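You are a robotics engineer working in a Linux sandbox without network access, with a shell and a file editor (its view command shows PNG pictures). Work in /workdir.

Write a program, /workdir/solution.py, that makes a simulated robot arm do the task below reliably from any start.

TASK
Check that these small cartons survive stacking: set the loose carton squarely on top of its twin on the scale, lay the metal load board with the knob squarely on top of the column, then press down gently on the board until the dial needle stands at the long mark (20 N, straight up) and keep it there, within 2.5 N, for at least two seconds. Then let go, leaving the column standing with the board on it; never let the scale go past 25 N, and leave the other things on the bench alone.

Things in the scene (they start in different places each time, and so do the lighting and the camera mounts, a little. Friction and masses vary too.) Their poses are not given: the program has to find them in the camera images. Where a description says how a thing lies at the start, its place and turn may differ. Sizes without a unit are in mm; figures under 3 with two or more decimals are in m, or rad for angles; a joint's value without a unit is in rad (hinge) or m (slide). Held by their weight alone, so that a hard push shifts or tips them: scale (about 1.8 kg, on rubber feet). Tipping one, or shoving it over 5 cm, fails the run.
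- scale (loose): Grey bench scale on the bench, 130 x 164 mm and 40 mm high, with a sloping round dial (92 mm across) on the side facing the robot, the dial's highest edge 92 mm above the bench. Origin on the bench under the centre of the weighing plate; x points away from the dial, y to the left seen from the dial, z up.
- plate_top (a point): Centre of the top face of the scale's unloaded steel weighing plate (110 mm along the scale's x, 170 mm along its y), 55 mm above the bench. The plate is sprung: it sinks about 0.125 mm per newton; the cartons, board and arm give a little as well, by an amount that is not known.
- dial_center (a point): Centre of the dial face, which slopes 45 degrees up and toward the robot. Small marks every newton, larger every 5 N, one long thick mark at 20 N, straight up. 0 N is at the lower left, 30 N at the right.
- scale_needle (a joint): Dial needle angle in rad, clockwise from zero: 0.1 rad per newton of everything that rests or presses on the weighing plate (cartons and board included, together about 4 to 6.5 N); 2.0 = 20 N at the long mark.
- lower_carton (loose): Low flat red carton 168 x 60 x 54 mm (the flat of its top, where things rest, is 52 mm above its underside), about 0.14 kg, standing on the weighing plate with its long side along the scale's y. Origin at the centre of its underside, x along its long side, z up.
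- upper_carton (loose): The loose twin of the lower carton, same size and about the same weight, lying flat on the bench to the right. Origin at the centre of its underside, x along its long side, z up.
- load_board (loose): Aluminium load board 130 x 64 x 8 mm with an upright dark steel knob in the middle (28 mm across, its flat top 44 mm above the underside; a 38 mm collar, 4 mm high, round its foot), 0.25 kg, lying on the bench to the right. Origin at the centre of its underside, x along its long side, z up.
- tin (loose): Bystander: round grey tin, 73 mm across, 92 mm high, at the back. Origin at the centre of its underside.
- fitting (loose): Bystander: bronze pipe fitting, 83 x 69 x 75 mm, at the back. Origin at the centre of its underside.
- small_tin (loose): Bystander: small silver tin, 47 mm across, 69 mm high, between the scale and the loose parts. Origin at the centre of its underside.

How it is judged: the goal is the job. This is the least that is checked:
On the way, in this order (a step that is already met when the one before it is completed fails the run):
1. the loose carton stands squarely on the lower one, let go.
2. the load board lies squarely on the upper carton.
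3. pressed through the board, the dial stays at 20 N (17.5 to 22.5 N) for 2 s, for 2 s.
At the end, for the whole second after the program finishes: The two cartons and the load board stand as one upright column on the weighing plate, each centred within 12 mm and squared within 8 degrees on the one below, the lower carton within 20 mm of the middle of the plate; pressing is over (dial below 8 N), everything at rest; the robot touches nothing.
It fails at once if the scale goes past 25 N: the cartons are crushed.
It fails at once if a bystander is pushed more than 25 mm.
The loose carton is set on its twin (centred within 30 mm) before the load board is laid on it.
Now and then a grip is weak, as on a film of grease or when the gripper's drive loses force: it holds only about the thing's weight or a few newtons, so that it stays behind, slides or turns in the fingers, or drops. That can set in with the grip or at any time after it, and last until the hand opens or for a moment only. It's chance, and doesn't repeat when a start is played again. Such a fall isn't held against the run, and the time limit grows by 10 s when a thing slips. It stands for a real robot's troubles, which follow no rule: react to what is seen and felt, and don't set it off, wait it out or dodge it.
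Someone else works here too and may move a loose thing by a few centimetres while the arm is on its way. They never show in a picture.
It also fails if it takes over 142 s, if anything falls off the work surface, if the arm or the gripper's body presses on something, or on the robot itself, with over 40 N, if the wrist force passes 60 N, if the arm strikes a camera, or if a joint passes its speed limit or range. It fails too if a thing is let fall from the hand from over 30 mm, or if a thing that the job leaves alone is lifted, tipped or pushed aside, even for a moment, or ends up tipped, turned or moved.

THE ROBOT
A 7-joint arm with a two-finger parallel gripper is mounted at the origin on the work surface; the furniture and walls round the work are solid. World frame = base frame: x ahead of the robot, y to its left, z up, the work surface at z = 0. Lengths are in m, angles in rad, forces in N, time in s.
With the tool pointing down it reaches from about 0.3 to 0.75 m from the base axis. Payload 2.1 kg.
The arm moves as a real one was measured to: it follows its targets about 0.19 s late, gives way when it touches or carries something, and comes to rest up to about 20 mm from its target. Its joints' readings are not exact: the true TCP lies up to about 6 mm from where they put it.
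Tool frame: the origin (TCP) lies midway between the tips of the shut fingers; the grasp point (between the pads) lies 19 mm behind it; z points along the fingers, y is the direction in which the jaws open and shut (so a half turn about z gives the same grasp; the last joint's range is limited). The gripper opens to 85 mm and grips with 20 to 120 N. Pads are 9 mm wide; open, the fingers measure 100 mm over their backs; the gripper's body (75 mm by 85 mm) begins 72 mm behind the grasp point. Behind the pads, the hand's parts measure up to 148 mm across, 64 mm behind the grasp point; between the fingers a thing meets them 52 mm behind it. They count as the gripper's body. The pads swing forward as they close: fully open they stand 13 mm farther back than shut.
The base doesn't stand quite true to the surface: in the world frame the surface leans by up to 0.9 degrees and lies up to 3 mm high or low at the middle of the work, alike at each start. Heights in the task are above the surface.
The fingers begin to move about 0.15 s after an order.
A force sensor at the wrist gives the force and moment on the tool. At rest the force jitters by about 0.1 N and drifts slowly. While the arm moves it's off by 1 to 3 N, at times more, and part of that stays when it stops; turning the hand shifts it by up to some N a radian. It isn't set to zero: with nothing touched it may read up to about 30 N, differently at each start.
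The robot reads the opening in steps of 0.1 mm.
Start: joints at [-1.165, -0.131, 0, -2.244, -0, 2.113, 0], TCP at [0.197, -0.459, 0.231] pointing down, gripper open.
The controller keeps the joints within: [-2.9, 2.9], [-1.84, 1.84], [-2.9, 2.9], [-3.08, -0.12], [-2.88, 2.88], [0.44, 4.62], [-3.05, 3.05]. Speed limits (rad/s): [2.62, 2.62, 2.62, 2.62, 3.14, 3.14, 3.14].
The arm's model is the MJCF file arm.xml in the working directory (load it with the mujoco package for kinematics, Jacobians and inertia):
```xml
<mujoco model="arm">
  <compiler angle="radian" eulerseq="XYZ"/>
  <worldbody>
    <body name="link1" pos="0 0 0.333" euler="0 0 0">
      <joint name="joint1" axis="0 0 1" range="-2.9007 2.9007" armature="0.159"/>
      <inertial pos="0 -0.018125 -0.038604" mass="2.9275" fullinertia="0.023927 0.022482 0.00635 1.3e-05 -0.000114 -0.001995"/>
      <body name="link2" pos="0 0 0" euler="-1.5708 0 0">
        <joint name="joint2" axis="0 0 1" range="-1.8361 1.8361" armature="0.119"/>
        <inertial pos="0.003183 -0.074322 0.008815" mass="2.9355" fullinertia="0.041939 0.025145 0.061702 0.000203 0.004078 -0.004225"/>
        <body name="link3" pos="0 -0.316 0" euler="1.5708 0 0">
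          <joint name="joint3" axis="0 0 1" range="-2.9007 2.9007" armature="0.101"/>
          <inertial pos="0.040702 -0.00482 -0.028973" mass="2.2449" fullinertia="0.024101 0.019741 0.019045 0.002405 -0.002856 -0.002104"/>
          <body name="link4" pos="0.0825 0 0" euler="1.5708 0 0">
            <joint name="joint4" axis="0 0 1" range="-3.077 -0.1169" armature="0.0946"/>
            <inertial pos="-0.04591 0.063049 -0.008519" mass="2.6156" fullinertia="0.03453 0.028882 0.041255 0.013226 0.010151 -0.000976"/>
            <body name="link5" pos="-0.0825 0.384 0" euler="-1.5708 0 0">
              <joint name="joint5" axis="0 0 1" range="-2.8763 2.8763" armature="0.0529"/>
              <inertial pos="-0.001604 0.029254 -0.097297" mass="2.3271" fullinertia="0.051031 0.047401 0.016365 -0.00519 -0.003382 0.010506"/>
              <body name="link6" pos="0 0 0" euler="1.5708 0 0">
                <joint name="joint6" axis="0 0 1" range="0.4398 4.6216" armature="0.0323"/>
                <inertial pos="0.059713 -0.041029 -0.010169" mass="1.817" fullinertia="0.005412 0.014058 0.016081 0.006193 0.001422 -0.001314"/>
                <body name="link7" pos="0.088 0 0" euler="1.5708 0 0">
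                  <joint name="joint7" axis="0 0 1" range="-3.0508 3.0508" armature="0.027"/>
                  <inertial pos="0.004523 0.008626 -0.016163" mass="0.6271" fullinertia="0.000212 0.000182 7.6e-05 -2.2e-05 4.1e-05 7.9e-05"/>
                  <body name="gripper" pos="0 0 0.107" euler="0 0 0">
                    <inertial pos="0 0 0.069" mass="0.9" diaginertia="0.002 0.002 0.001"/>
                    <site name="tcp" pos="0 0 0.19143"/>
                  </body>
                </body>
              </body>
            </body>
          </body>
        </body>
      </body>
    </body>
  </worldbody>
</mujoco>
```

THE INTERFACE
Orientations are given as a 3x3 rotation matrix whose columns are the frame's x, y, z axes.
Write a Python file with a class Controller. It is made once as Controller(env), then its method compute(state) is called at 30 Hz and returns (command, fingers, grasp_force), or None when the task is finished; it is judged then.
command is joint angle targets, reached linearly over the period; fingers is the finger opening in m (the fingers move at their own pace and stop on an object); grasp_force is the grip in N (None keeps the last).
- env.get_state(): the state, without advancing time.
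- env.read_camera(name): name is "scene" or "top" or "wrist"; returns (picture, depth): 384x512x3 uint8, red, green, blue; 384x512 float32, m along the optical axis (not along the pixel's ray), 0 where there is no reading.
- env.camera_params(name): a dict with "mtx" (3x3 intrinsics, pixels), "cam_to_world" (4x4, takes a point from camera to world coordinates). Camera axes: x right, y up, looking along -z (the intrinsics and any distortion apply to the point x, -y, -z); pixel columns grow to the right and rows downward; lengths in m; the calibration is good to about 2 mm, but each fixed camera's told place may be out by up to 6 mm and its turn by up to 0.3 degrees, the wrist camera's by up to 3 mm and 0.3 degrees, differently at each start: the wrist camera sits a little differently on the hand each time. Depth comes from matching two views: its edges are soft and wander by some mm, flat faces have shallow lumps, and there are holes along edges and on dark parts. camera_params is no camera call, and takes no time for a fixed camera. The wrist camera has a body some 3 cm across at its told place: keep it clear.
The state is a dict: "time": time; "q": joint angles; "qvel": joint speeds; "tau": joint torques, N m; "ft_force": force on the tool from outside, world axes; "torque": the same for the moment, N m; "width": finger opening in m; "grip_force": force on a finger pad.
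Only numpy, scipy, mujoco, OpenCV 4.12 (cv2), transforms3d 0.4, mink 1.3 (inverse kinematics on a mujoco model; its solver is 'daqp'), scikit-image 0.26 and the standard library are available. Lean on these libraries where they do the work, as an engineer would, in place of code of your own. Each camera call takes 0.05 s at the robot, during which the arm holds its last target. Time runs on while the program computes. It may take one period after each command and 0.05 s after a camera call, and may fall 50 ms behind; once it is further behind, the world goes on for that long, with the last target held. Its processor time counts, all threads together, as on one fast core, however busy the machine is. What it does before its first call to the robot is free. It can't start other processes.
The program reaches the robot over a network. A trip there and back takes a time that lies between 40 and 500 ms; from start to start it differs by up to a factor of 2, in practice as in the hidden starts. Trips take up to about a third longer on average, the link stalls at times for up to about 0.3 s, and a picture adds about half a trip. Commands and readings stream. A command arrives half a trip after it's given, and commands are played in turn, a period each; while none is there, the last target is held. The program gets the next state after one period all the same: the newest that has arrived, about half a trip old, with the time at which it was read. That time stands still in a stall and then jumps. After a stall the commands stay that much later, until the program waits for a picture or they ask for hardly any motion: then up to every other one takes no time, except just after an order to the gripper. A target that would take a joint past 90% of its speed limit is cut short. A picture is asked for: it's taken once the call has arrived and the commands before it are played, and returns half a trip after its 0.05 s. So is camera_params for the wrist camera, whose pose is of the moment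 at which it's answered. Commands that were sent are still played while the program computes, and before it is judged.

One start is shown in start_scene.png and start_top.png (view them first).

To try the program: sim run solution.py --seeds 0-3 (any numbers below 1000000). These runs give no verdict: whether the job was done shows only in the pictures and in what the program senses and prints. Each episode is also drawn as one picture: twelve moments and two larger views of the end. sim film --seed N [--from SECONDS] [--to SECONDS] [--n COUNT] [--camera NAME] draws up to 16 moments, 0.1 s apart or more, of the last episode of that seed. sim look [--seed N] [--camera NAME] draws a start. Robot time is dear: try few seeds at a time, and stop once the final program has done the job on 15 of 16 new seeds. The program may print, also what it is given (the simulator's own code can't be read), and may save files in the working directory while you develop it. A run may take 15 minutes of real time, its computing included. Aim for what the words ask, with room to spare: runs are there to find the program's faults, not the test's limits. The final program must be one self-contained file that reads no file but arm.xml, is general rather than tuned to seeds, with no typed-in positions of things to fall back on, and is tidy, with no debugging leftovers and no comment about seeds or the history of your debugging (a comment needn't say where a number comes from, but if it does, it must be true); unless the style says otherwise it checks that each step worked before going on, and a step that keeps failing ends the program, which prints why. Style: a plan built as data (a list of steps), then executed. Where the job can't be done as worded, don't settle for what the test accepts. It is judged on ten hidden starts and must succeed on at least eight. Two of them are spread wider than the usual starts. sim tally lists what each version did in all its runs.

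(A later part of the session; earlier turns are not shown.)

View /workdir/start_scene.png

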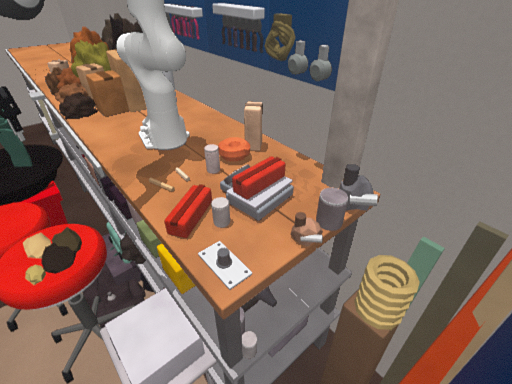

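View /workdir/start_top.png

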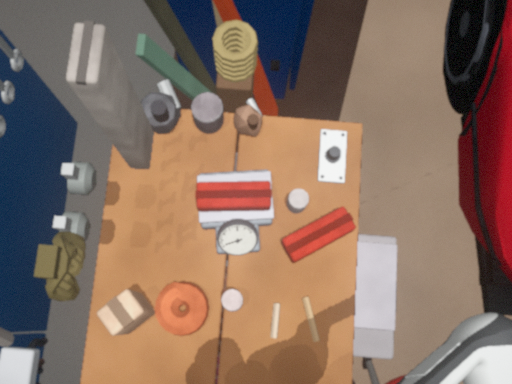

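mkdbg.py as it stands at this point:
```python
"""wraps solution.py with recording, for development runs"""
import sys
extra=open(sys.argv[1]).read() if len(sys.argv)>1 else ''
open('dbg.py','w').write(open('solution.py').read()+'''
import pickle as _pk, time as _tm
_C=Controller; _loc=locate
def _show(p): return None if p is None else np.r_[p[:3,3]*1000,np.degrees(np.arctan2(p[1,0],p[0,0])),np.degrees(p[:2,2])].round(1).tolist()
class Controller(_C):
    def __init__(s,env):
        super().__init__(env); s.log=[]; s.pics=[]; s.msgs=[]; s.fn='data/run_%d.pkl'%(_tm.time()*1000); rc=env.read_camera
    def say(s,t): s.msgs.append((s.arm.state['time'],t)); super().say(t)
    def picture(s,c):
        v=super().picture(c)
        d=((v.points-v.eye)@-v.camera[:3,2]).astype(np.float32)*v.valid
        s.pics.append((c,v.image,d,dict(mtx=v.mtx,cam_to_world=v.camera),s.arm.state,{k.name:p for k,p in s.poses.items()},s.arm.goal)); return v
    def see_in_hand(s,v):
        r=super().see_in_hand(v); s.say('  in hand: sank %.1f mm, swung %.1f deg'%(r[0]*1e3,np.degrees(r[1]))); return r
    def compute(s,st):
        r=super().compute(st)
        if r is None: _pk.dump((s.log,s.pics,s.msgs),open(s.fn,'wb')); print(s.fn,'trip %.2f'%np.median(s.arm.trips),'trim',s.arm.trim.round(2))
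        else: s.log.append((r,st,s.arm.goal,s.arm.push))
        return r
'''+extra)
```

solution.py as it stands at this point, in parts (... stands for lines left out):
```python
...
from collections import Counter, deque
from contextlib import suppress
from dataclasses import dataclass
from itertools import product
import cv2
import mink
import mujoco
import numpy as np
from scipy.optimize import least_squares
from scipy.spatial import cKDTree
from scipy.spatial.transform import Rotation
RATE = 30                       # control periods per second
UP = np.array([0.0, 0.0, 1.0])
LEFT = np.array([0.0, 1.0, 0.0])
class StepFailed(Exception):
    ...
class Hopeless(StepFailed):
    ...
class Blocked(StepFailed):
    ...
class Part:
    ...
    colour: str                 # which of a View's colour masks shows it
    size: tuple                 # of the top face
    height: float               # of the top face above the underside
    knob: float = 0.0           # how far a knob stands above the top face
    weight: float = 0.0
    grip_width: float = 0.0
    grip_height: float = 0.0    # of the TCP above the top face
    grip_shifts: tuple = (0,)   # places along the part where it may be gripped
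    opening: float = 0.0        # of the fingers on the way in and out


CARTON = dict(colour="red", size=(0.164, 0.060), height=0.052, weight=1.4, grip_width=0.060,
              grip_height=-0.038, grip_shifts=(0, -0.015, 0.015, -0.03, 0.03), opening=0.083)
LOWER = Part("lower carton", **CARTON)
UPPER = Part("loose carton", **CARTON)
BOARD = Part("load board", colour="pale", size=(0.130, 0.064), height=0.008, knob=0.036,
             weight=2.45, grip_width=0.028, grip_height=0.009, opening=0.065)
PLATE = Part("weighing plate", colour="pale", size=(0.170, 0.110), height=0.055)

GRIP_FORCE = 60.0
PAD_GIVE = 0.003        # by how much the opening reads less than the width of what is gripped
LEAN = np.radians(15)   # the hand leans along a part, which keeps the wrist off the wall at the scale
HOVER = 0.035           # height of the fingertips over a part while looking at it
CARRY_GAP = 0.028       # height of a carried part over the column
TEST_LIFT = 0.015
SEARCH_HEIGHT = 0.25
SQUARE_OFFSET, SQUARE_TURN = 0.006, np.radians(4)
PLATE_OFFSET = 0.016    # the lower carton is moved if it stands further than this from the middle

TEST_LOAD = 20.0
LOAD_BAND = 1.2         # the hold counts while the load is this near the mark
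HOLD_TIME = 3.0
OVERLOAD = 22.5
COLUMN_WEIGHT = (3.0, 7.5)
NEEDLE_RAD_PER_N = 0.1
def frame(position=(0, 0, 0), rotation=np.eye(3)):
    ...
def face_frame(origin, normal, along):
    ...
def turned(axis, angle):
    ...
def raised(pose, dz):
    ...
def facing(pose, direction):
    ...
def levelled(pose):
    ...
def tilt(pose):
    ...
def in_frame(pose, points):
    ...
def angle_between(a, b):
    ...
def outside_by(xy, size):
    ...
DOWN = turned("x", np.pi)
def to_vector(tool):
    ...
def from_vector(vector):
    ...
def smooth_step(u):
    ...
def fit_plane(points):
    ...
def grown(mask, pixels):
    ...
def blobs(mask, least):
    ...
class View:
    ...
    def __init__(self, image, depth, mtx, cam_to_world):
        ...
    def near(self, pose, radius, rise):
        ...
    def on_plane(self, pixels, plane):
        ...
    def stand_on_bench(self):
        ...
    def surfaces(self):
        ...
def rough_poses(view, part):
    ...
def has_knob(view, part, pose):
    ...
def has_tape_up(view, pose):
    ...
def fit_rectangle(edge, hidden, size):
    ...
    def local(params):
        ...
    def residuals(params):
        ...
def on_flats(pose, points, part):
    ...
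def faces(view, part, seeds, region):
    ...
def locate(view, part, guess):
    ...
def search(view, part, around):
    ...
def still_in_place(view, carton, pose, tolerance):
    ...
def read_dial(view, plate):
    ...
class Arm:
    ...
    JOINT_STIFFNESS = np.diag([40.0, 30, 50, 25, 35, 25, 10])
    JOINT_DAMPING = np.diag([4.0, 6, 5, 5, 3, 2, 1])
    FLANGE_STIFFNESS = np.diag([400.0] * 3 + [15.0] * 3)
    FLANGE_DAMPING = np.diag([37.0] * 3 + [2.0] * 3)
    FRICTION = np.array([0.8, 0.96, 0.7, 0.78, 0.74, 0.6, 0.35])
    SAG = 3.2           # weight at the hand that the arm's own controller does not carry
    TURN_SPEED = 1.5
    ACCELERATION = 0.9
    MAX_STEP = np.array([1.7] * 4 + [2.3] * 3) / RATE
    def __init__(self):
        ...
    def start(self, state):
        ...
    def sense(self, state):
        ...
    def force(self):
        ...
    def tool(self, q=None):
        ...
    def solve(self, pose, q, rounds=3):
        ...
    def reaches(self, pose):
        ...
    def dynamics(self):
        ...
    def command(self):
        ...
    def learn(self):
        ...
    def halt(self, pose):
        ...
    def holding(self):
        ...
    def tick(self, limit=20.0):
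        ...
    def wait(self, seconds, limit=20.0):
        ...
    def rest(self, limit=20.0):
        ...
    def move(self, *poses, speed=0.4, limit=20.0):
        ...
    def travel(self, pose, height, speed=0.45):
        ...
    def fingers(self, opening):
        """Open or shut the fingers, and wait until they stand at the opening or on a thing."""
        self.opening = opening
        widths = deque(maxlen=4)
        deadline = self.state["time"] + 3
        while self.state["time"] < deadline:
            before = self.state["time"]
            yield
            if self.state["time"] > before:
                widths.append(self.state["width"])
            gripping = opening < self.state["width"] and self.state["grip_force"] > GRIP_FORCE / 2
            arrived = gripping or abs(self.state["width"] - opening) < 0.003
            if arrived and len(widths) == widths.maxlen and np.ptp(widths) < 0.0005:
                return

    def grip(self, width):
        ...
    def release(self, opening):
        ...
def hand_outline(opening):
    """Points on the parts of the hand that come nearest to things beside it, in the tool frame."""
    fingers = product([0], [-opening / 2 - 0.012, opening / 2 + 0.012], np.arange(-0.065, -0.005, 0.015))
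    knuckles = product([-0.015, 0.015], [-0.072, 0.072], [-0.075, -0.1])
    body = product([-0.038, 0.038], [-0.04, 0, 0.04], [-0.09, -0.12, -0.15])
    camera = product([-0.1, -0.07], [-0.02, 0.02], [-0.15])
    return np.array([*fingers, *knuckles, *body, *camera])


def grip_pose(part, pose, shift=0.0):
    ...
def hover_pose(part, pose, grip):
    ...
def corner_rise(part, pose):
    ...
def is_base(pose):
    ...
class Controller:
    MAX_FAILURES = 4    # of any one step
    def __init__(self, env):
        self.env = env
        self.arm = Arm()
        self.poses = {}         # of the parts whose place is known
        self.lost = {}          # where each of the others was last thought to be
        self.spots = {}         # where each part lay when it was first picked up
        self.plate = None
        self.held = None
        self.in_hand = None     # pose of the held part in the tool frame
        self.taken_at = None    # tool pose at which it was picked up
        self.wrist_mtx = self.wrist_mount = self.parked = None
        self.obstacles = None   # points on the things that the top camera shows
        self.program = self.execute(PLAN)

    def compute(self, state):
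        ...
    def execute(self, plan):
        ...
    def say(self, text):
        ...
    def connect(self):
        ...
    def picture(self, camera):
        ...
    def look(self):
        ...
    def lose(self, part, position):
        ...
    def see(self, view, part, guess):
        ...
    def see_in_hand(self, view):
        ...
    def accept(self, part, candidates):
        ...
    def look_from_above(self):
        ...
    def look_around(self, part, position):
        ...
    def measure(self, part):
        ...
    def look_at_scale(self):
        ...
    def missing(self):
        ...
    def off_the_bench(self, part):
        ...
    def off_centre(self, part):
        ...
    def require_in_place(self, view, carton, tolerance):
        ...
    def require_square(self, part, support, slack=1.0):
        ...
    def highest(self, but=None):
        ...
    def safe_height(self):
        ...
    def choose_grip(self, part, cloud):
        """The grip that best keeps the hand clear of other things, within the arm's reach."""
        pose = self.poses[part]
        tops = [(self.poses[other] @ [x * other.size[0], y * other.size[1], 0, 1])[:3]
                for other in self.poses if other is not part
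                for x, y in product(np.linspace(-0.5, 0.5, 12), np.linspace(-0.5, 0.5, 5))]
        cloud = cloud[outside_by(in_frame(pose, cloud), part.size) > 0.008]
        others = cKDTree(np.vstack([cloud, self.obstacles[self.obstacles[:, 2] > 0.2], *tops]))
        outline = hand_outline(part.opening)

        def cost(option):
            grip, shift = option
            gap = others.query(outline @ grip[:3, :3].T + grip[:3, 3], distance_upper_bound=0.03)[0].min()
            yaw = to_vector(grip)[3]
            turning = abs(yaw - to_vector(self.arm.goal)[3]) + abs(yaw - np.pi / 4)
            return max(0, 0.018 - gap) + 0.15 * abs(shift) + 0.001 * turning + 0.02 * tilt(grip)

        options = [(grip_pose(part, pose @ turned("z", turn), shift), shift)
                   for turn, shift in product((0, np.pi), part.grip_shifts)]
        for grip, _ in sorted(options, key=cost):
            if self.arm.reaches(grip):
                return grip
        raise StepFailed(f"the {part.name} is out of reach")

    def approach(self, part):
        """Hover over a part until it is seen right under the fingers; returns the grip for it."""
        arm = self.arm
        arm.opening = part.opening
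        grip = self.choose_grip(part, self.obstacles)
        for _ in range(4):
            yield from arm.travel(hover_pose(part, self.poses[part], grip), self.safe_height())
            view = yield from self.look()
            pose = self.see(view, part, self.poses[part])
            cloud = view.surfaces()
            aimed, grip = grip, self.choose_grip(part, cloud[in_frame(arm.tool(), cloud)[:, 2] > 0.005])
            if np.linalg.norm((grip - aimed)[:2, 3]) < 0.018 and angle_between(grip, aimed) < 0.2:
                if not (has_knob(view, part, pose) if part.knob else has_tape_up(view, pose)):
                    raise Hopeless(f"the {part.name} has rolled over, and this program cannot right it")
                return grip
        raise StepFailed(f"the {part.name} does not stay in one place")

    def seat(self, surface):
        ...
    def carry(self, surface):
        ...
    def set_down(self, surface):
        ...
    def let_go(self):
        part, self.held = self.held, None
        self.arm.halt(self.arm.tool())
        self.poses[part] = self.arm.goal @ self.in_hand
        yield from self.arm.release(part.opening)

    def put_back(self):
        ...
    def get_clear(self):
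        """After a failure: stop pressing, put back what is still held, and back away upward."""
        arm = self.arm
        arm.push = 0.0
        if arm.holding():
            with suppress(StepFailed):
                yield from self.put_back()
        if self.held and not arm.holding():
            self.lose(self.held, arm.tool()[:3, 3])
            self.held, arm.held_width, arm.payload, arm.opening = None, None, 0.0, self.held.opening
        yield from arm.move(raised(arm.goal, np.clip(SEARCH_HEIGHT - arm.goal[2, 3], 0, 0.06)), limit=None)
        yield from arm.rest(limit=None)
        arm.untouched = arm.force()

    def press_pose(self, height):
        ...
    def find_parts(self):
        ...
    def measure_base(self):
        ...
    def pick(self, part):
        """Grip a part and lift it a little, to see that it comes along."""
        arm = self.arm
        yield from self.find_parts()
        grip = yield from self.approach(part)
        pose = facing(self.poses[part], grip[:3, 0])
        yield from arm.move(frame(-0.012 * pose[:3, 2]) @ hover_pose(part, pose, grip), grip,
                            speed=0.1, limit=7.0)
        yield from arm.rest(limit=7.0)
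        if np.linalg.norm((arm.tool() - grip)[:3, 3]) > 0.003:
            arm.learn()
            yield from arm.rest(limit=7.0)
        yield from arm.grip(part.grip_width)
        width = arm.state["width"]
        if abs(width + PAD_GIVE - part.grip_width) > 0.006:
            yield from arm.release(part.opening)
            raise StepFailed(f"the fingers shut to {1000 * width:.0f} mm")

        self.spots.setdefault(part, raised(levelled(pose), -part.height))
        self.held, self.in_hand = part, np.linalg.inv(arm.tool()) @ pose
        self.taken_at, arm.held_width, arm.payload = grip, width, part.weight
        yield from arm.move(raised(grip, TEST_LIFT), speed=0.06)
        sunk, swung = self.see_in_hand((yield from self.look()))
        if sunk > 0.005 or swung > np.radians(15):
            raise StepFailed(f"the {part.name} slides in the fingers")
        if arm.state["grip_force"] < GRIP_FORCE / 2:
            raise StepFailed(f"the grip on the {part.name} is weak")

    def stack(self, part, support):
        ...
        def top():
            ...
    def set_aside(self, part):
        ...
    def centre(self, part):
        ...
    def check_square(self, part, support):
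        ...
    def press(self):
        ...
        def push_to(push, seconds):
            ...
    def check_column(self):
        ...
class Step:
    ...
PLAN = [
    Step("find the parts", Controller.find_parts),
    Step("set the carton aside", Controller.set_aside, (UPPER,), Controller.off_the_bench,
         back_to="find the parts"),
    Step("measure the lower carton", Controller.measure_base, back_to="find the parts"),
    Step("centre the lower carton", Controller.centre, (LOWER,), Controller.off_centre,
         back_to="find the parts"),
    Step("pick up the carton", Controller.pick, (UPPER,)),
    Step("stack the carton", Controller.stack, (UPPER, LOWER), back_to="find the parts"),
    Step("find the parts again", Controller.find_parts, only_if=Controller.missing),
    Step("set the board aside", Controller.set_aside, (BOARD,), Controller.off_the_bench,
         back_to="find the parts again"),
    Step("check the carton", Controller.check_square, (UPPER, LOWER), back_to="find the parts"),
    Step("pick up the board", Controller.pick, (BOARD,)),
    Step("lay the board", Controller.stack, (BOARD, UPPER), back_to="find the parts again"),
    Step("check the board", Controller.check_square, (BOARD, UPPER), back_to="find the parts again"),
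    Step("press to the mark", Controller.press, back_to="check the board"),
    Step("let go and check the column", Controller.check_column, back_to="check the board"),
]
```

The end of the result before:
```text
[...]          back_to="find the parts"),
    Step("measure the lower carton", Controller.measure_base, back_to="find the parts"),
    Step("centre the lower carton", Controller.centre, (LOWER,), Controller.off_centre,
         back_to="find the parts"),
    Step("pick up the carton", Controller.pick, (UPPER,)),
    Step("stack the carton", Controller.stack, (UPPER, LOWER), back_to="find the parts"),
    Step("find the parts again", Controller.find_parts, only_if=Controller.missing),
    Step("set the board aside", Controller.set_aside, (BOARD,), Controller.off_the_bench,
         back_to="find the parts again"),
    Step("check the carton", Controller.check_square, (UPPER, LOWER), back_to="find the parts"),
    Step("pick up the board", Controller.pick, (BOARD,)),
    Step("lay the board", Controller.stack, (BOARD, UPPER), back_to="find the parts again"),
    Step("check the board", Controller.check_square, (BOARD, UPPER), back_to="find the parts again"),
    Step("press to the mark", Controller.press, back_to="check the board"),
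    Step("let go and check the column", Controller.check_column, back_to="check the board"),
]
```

```bash
cd /workdir; cat > v12.py <<'EOF'
import glob,cv2,numpy as np,pickle,solution as S
c=pickle.load(open(glob.glob('data/probe*')[0],'rb'))[1][0][3]; v=S.View(np.zeros((384,512,3),np.uint8),np.ones((384,512),np.float32),c['mtx'],c['cam_to_world'])
fs=sorted(glob.glob('pics/look_*'),key=lambda f:int(f[10:-4])); seeds=list(range(1,7))+[0,0]+list(range(10,30))+list(range(100,170))
def rect(b,z):
    box=cv2.boxPoints(cv2.minAreaRect(v.on_plane(b,S.frame(z*S.UP)))); sd=sorted((box[1]-box[0],box[2]-box[1]),key=np.linalg.norm,reverse=True)
    return S.face_frame(np.r_[box.mean(0),z],S.UP,np.r_[sd[0],0]),np.linalg.norm(sd,axis=1)
R=[]
for f,sd in zip(fs,seeds):
    if not sd: continue
    h,s,val=cv2.split(cv2.cvtColor(cv2.imread(f),cv2.COLOR_BGR2HSV)); roi=np.zeros_like(h,bool); roi[100:290,120:385]=1
    red=S.blobs(roi&((h<=6)|(h>174))&(s>90),1200)[:2]; red.sort(key=lambda b:np.nonzero(b)[1].mean())
    lo=rect(red[0],.107)[0]; up=rect(red[1],.052)[0]; bo=tin=None
    for b in S.blobs(cv2.morphologyEx((roi&(s<60)&(val>90)).astype(np.uint8),cv2.MORPH_OPEN,np.ones((5,5)))>0,200):
        p,z=rect(b,.008)
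        if np.abs(z-(.13,.064)).max()<.015 and p[1,3]<lo[1,3]-.1: bo=p
        p,z=rect(b,.069)
        if np.abs(z-.048).max()<.012 and .35<p[0,3]<.68 and p[1,3]<lo[1,3]: tin=p
    if bo is None or tin is None: continue
    def gap(p,y): 
        P=np.array([(p@[x,k*y,0,1])[:3] for x in(-.035,0,.035) for k in(-1,1)]); L=np.abs(S.in_frame(lo,P)[:,:2])-(.084,.03); return np.linalg.norm(np.maximum(L,0),axis=1).min()
    t=np.abs(S.in_frame(up,tin[:3,3])[:2]); tb=np.abs(S.in_frame(bo,tin[:3,3])[:2])
    R.append([sd,gap(bo,.066)*1e3,gap(up,.072)*1e3,(np.hypot(max(0,t[0]-.02),t[1]-.054)-.0235)*1e3,(np.hypot(max(0,tb[0]-.02),tb[1]-.045)-.0235)*1e3,lo[0,3]*1e3,lo[1,3]*1e3,np.hypot(*bo[:2,3])*1e3,np.hypot(*up[:2,3])*1e3])
R=np.array(R).round(0); print(len(R))
for k,n in enumerate(['','board knuckle-lower','carton knuckle-lower','carton finger-tin','board finger-tin','lo x','lo y','r board','r carton']):
    if k: o=np.argsort(R[:,k]); print(n,R[o[:4]][:,[0,k]].astype(int).tolist(),R[o[-3:]][:,[0,k]].astype(int).tolist())
EOF
python v12.py
```

```text
92
board knuckle-lower [[103, 3], [134, 8], [15, 10], [113, 16]] [[156, 270], [150, 273], [129, 301]]
carton knuckle-lower [[12, 0], [164, 0], [165, 2], [141, 3]] [[144, 166], [139, 169], [153, 169]]
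carton finger-tin [[28, -5], [162, -1], [156, 2], [161, 5]] [[113, 171], [136, 193], [131, 223]]
board finger-tin [[2, 14], [163, 16], [164, 18], [133, 18]] [[122, 209], [165, 212], [154, 225]]
lo x [[147, 453], [144, 457], [153, 458], [141, 458]] [[130, 562], [27, 563], [13, 564]]
lo y [[29, 15], [127, 16], [102, 34], [4, 41]] [[155, 189], [139, 190], [153, 200]]
r board [[21, 380], [167, 383], [110, 386], [107, 394]] [[13, 672], [122, 676], [23, 691]]
r carton [[11, 382], [103, 391], [158, 398], [134, 403]] [[127, 647], [131, 649], [6, 651]]
```

```bash
cd /workdir; python - <<'EOF'
s=open('solution.py').read()
def rep(a,b,n=1):
    global s
    assert s.count(a)==n,(s.count(a),a); s=s.replace(a,b)
def between(a,b,new):
    global s
    i=s.index(a); j=s.index(b,i) if b else len(s); s=s[:i]+new+s[j:]
between("    grip_shifts: tuple","PLATE = Part",'''    shifts: tuple = (0,)        # places along the part where it may be gripped
    twists: tuple = (0,)        # angles off its long side at which it may be gripped
    openings: tuple = ()        # of the fingers on the way in and out, the roomiest first


CARTON = dict(colour="red", size=(0.164, 0.060), height=0.052, weight=1.4, grip_width=0.060,
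              grip_height=-0.038, shifts=(-0.045, -0.03, -0.015, 0, 0.015, 0.03), openings=(0.083, 0.075))
LOWER = Part("lower carton", **CARTON)
UPPER = Part("loose carton", **CARTON)
BOARD = Part("load board", colour="pale", size=(0.130, 0.064), height=0.008, knob=0.036, weight=2.45,
             grip_width=0.028, grip_height=0.009, twists=(0, -0.6), openings=(0.058, 0.048))
''')
between("    fingers = product(","    body = product",'''    fingers = [(x, side * (opening / 2 + (0.007 if z > -0.036 else 0.013)), z)
               for x, side, z in product([-0.008, 0.008], [-1, 1], np.arange(-0.068, -0.005, 0.006))]
    knuckle = 0.05 + 0.28 * opening
    knuckles = product([-0.016, 0, 0.012], [-knuckle, knuckle], np.arange(-0.11, -0.07, 0.006))
''')
rep('''        """The grip that best keeps the hand clear of other things, within the arm's reach."""''','''        """The grip within reach that best keeps the hand clear of other things; sets the opening."""''')
rep("np.linspace(-0.5, 0.5, 12), np.linspace(-0.5, 0.5, 5)","np.linspace(-0.51, 0.51, 24), np.linspace(-0.5, 0.5, 9)")
between("        outline = hand_outline(part.opening)","        raise StepFailed(f\"the {part.name} is out of reach",'''        options = []
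        for half, twist, shift, opening in product((0, np.pi), part.twists, part.shifts, part.openings):
            grip = grip_pose(part, pose @ turned("z", half + twist), shift)
            outline = hand_outline(opening) @ grip[:3, :3].T + grip[:3, 3]
            gap = min(ROOM, others.query(outline, distance_upper_bound=ROOM)[0].min())
            yaw = to_vector(grip)[3]
            turning = abs(yaw - to_vector(self.arm.goal)[3]) + abs(yaw - np.pi / 4)
            cost = (36 * (1 - gap / ROOM) ** 2 + 150 * abs(shift) + 10 * abs(twist) + 20 * tilt(grip)
                    + 400 * (part.openings[0] - opening) + turning)
            options.append((cost, grip, opening))
        for _, grip, opening in sorted(options, key=lambda option: option[0]):
            if self.arm.reaches(grip):
                self.opening = self.arm.opening = opening
                return grip
''')
rep("        arm.opening = part.opening\n","")
rep("release(part.opening)","release(self.opening)",2)
rep("None, None, 0.0, self.held.opening","None, None, 0.0, self.opening")
rep('''        self.wrist_mtx = self.wrist_mount''','''        self.opening = None     # of the fingers before they gripped it
        self.wrist_mtx = self.wrist_mount''')
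rep("TEST_LIFT = 0.015\n","ROOM = 0.018            # wanted between the hand and its neighbours\nTEST_LIFT = 0.015\n")
rep('''self.state["grip_force"] > GRIP_FORCE / 2''','''self.state["grip_force"] > 2''')
open('solution.py','w').write(s)
m=open('mkdbg.py').read().replace("    def see_in_hand(s,v):","""    def choose_grip(s,part,cloud):
        g=super().choose_grip(part,cloud); p=facing(s.poses[part],g[:3,0]); L=np.linalg.inv(p)@g
        s.say('  grip: shift %.0f twist %.0f opening %.0f yaw %.0f'%(L[0,3]*1e3-5,np.degrees(to_vector(L)[3]),s.opening*1e3,np.degrees(to_vector(g)[3]))); return g
    def see_in_hand(s,v):"""); open('mkdbg.py','w').write(m)
EOF
python mkdbg.py; sim run dbg.py --seeds 28,103,153,164 2>&1 | grep -v "done: \|load 1"
```

```text
seed 28: ran (55.75 s, 0.06 s of it while the program computed)
  peaks (forces smoothed over 0.04 s; joint_speed as a share of its limit): {'wrist_N': 14.38, 'joint_speed': 0.57}
  printed:
    [  4.6 s]   grip: shift -45 twist 0 opening 83 yaw -7
    [  7.5 s]   grip: shift 30 twist -0 opening 83 yaw -8
    [  9.9 s]   grip: shift 30 twist -0 opening 83 yaw -8
    [ 14.4 s]   in hand: sank 0.6 mm, swung 0.2 deg
    [ 17.6 s]   in hand: sank -0.1 mm, swung 0.1 deg
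    [ 22.2 s] the loose carton is 1.2 mm and 0.1 deg off the lower carton
    [ 22.2 s]   grip: shift 0 twist 0 opening 58 yaw 138
    [ 25.5 s]   grip: shift 0 twist -0 opening 58 yaw 136
    [ 29.9 s]   in hand: sank 0.4 mm, swung 0.1 deg
    [ 33.3 s]   in hand: sank -0.0 mm, swung 0.3 deg
    [ 37.8 s] the load board is 1.6 mm and 0.2 deg off the loose carton
    [ 54.1 s] the load board is 2.9 mm and 0.1 deg off the loose carton
    data/run_1799219606248.pkl trip 0.32 trim [0.16 0.   0.19 0.02 0.16 0.08 0.03]
seed 103: ran (54.44 s, 0.11 s of it while the program computed)
  peaks (forces smoothed over 0.04 s; joint_speed as a share of its limit): {'wrist_N': 15.0, 'joint_speed': 0.58}; upsets: ['upper_carton was moved 18 mm at 2.6 s']
  printed:
    [  4.9 s]   grip: shift 0 twist 0 opening 83 yaw 97
    [  7.5 s]   grip: shift 0 twist -0 opening 83 yaw 96
    [  9.0 s]   grip: shift 0 twist -0 opening 83 yaw 96
    [ 13.5 s]   in hand: sank 0.3 mm, swung 0.3 deg
    [ 16.4 s]   in hand: sank 0.0 mm, swung 0.0 deg
    [ 21.0 s] the loose carton is 0.7 mm and 0.1 deg off the lower carton
    [ 21.0 s]   grip: shift 0 twist -0 opening 58 yaw 133
    [ 23.9 s]   grip: shift 0 twist -0 opening 58 yaw 131
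    [ 28.4 s]   in hand: sank 0.6 mm, swung 0.2 deg
    [ 31.4 s]   in hand: sank 0.1 mm, swung 0.3 deg
    [ 36.0 s] the load board is 0.5 mm and 0.4 deg off the loose carton
    [ 47.7 s] load 20.0 N by the dial
    [ 48.8 s] load 20.0 N by the dial
    [ 49.8 s] load 20.0 N by the dial
    [ 52.8 s] the load board is 4.5 mm and 0.6 deg off the loose carton
    data/run_1799219606149.pkl trip 0.33 trim [ 0.12  0.04 -0.22 -0.01  0.15  0.07  0.04]
seed 153: ran (62.86 s, 0.05 s of it while the program computed)
  peaks (forces smoothed over 0.04 s; joint_speed as a share of its limit): {'wrist_N': 15.03, 'joint_speed': 0.58}; upsets: ['upper_carton was moved 26 mm at 3.5 s']
  printed:
    [  6.1 s]   grip: shift 30 twist 0 opening 83 yaw 137
    [  9.1 s]   grip: shift 0 twist 0 opening 83 yaw 136
    [ 11.6 s]   grip: shift 0 twist 0 opening 83 yaw 136
    [ 16.6 s]   in hand: sank 0.1 mm, swung 0.1 deg
    [ 20.4 s]   in hand: sank -0.0 mm, swung 0.1 deg
    [ 25.4 s] the loose carton is 1.3 mm and 0.2 deg off the lower carton
    [ 25.4 s]   grip: shift 0 twist -0 opening 58 yaw -18
    [ 29.9 s]   grip: shift 0 twist -0 opening 58 yaw -19
    [ 34.6 s]   in hand: sank 0.1 mm, swung 0.2 deg
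    [ 39.1 s]   in hand: sank -0.1 mm, swung 0.2 deg
    [ 44.3 s] the load board is 1.6 mm and 0.3 deg off the loose carton
    [ 56.7 s] load 20.1 N by the dial
    [ 57.9 s] load 20.3 N by the dial
    [ 61.1 s] the load board is 3.3 mm and 0.1 deg off the loose carton
    data/run_1799219606282.pkl trip 0.47 trim [ 0.19  0.08  0.52 -0.02  0.03  0.08  0.03]
seed 164: ran (60.98 s, 0.05 s of it while the program computed)
  peaks (forces smoothed over 0.04 s; joint_speed as a share of its limit): {'wrist_N': 14.29, 'joint_speed': 0.58}
  printed:
    [  5.3 s]   grip: shift -15 twist -0 opening 83 yaw -14
    [  9.0 s]   grip: shift -45 twist -0 opening 83 yaw -16
    [ 10.4 s]   grip: shift -15 twist -0 opening 75 yaw -16
    [ 12.1 s]   grip: shift -30 twist 0 opening 83 yaw -16
    [ 16.9 s]   in hand: sank 0.5 mm, swung 0.7 deg
    [ 20.7 s]   in hand: sank 0.0 mm, swung 0.1 deg
    [ 25.8 s] the loose carton is 0.3 mm and 0.1 deg off the lower carton
    [ 25.8 s]   grip: shift 0 twist 0 opening 58 yaw 92
    [ 28.8 s]   grip: shift 0 twist 0 opening 58 yaw 91
    [ 33.5 s]   in hand: sank -0.1 mm, swung 0.5 deg
    [ 36.7 s]   in hand: sank 2.4 mm, swung 0.5 deg
    [ 41.7 s] the load board is 1.7 mm and 0.3 deg off the loose carton
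    [ 59.2 s] the load board is 4.1 mm and 0.2 deg off the loose carton
    data/run_1799219605906.pkl trip 0.43 trim [ 0.14 -0.01  0.53  0.03  0.17  0.07  0.02]
seed 28 drawn, picture: /workdir/pics/film_22_28.png
seed 103 drawn, picture: /workdir/pics/film_22_103.png
seed 153 drawn, picture: /workdir/pics/film_22_153.png
seed 164 drawn, picture: /workdir/pics/film_22_164.png
4 run
```

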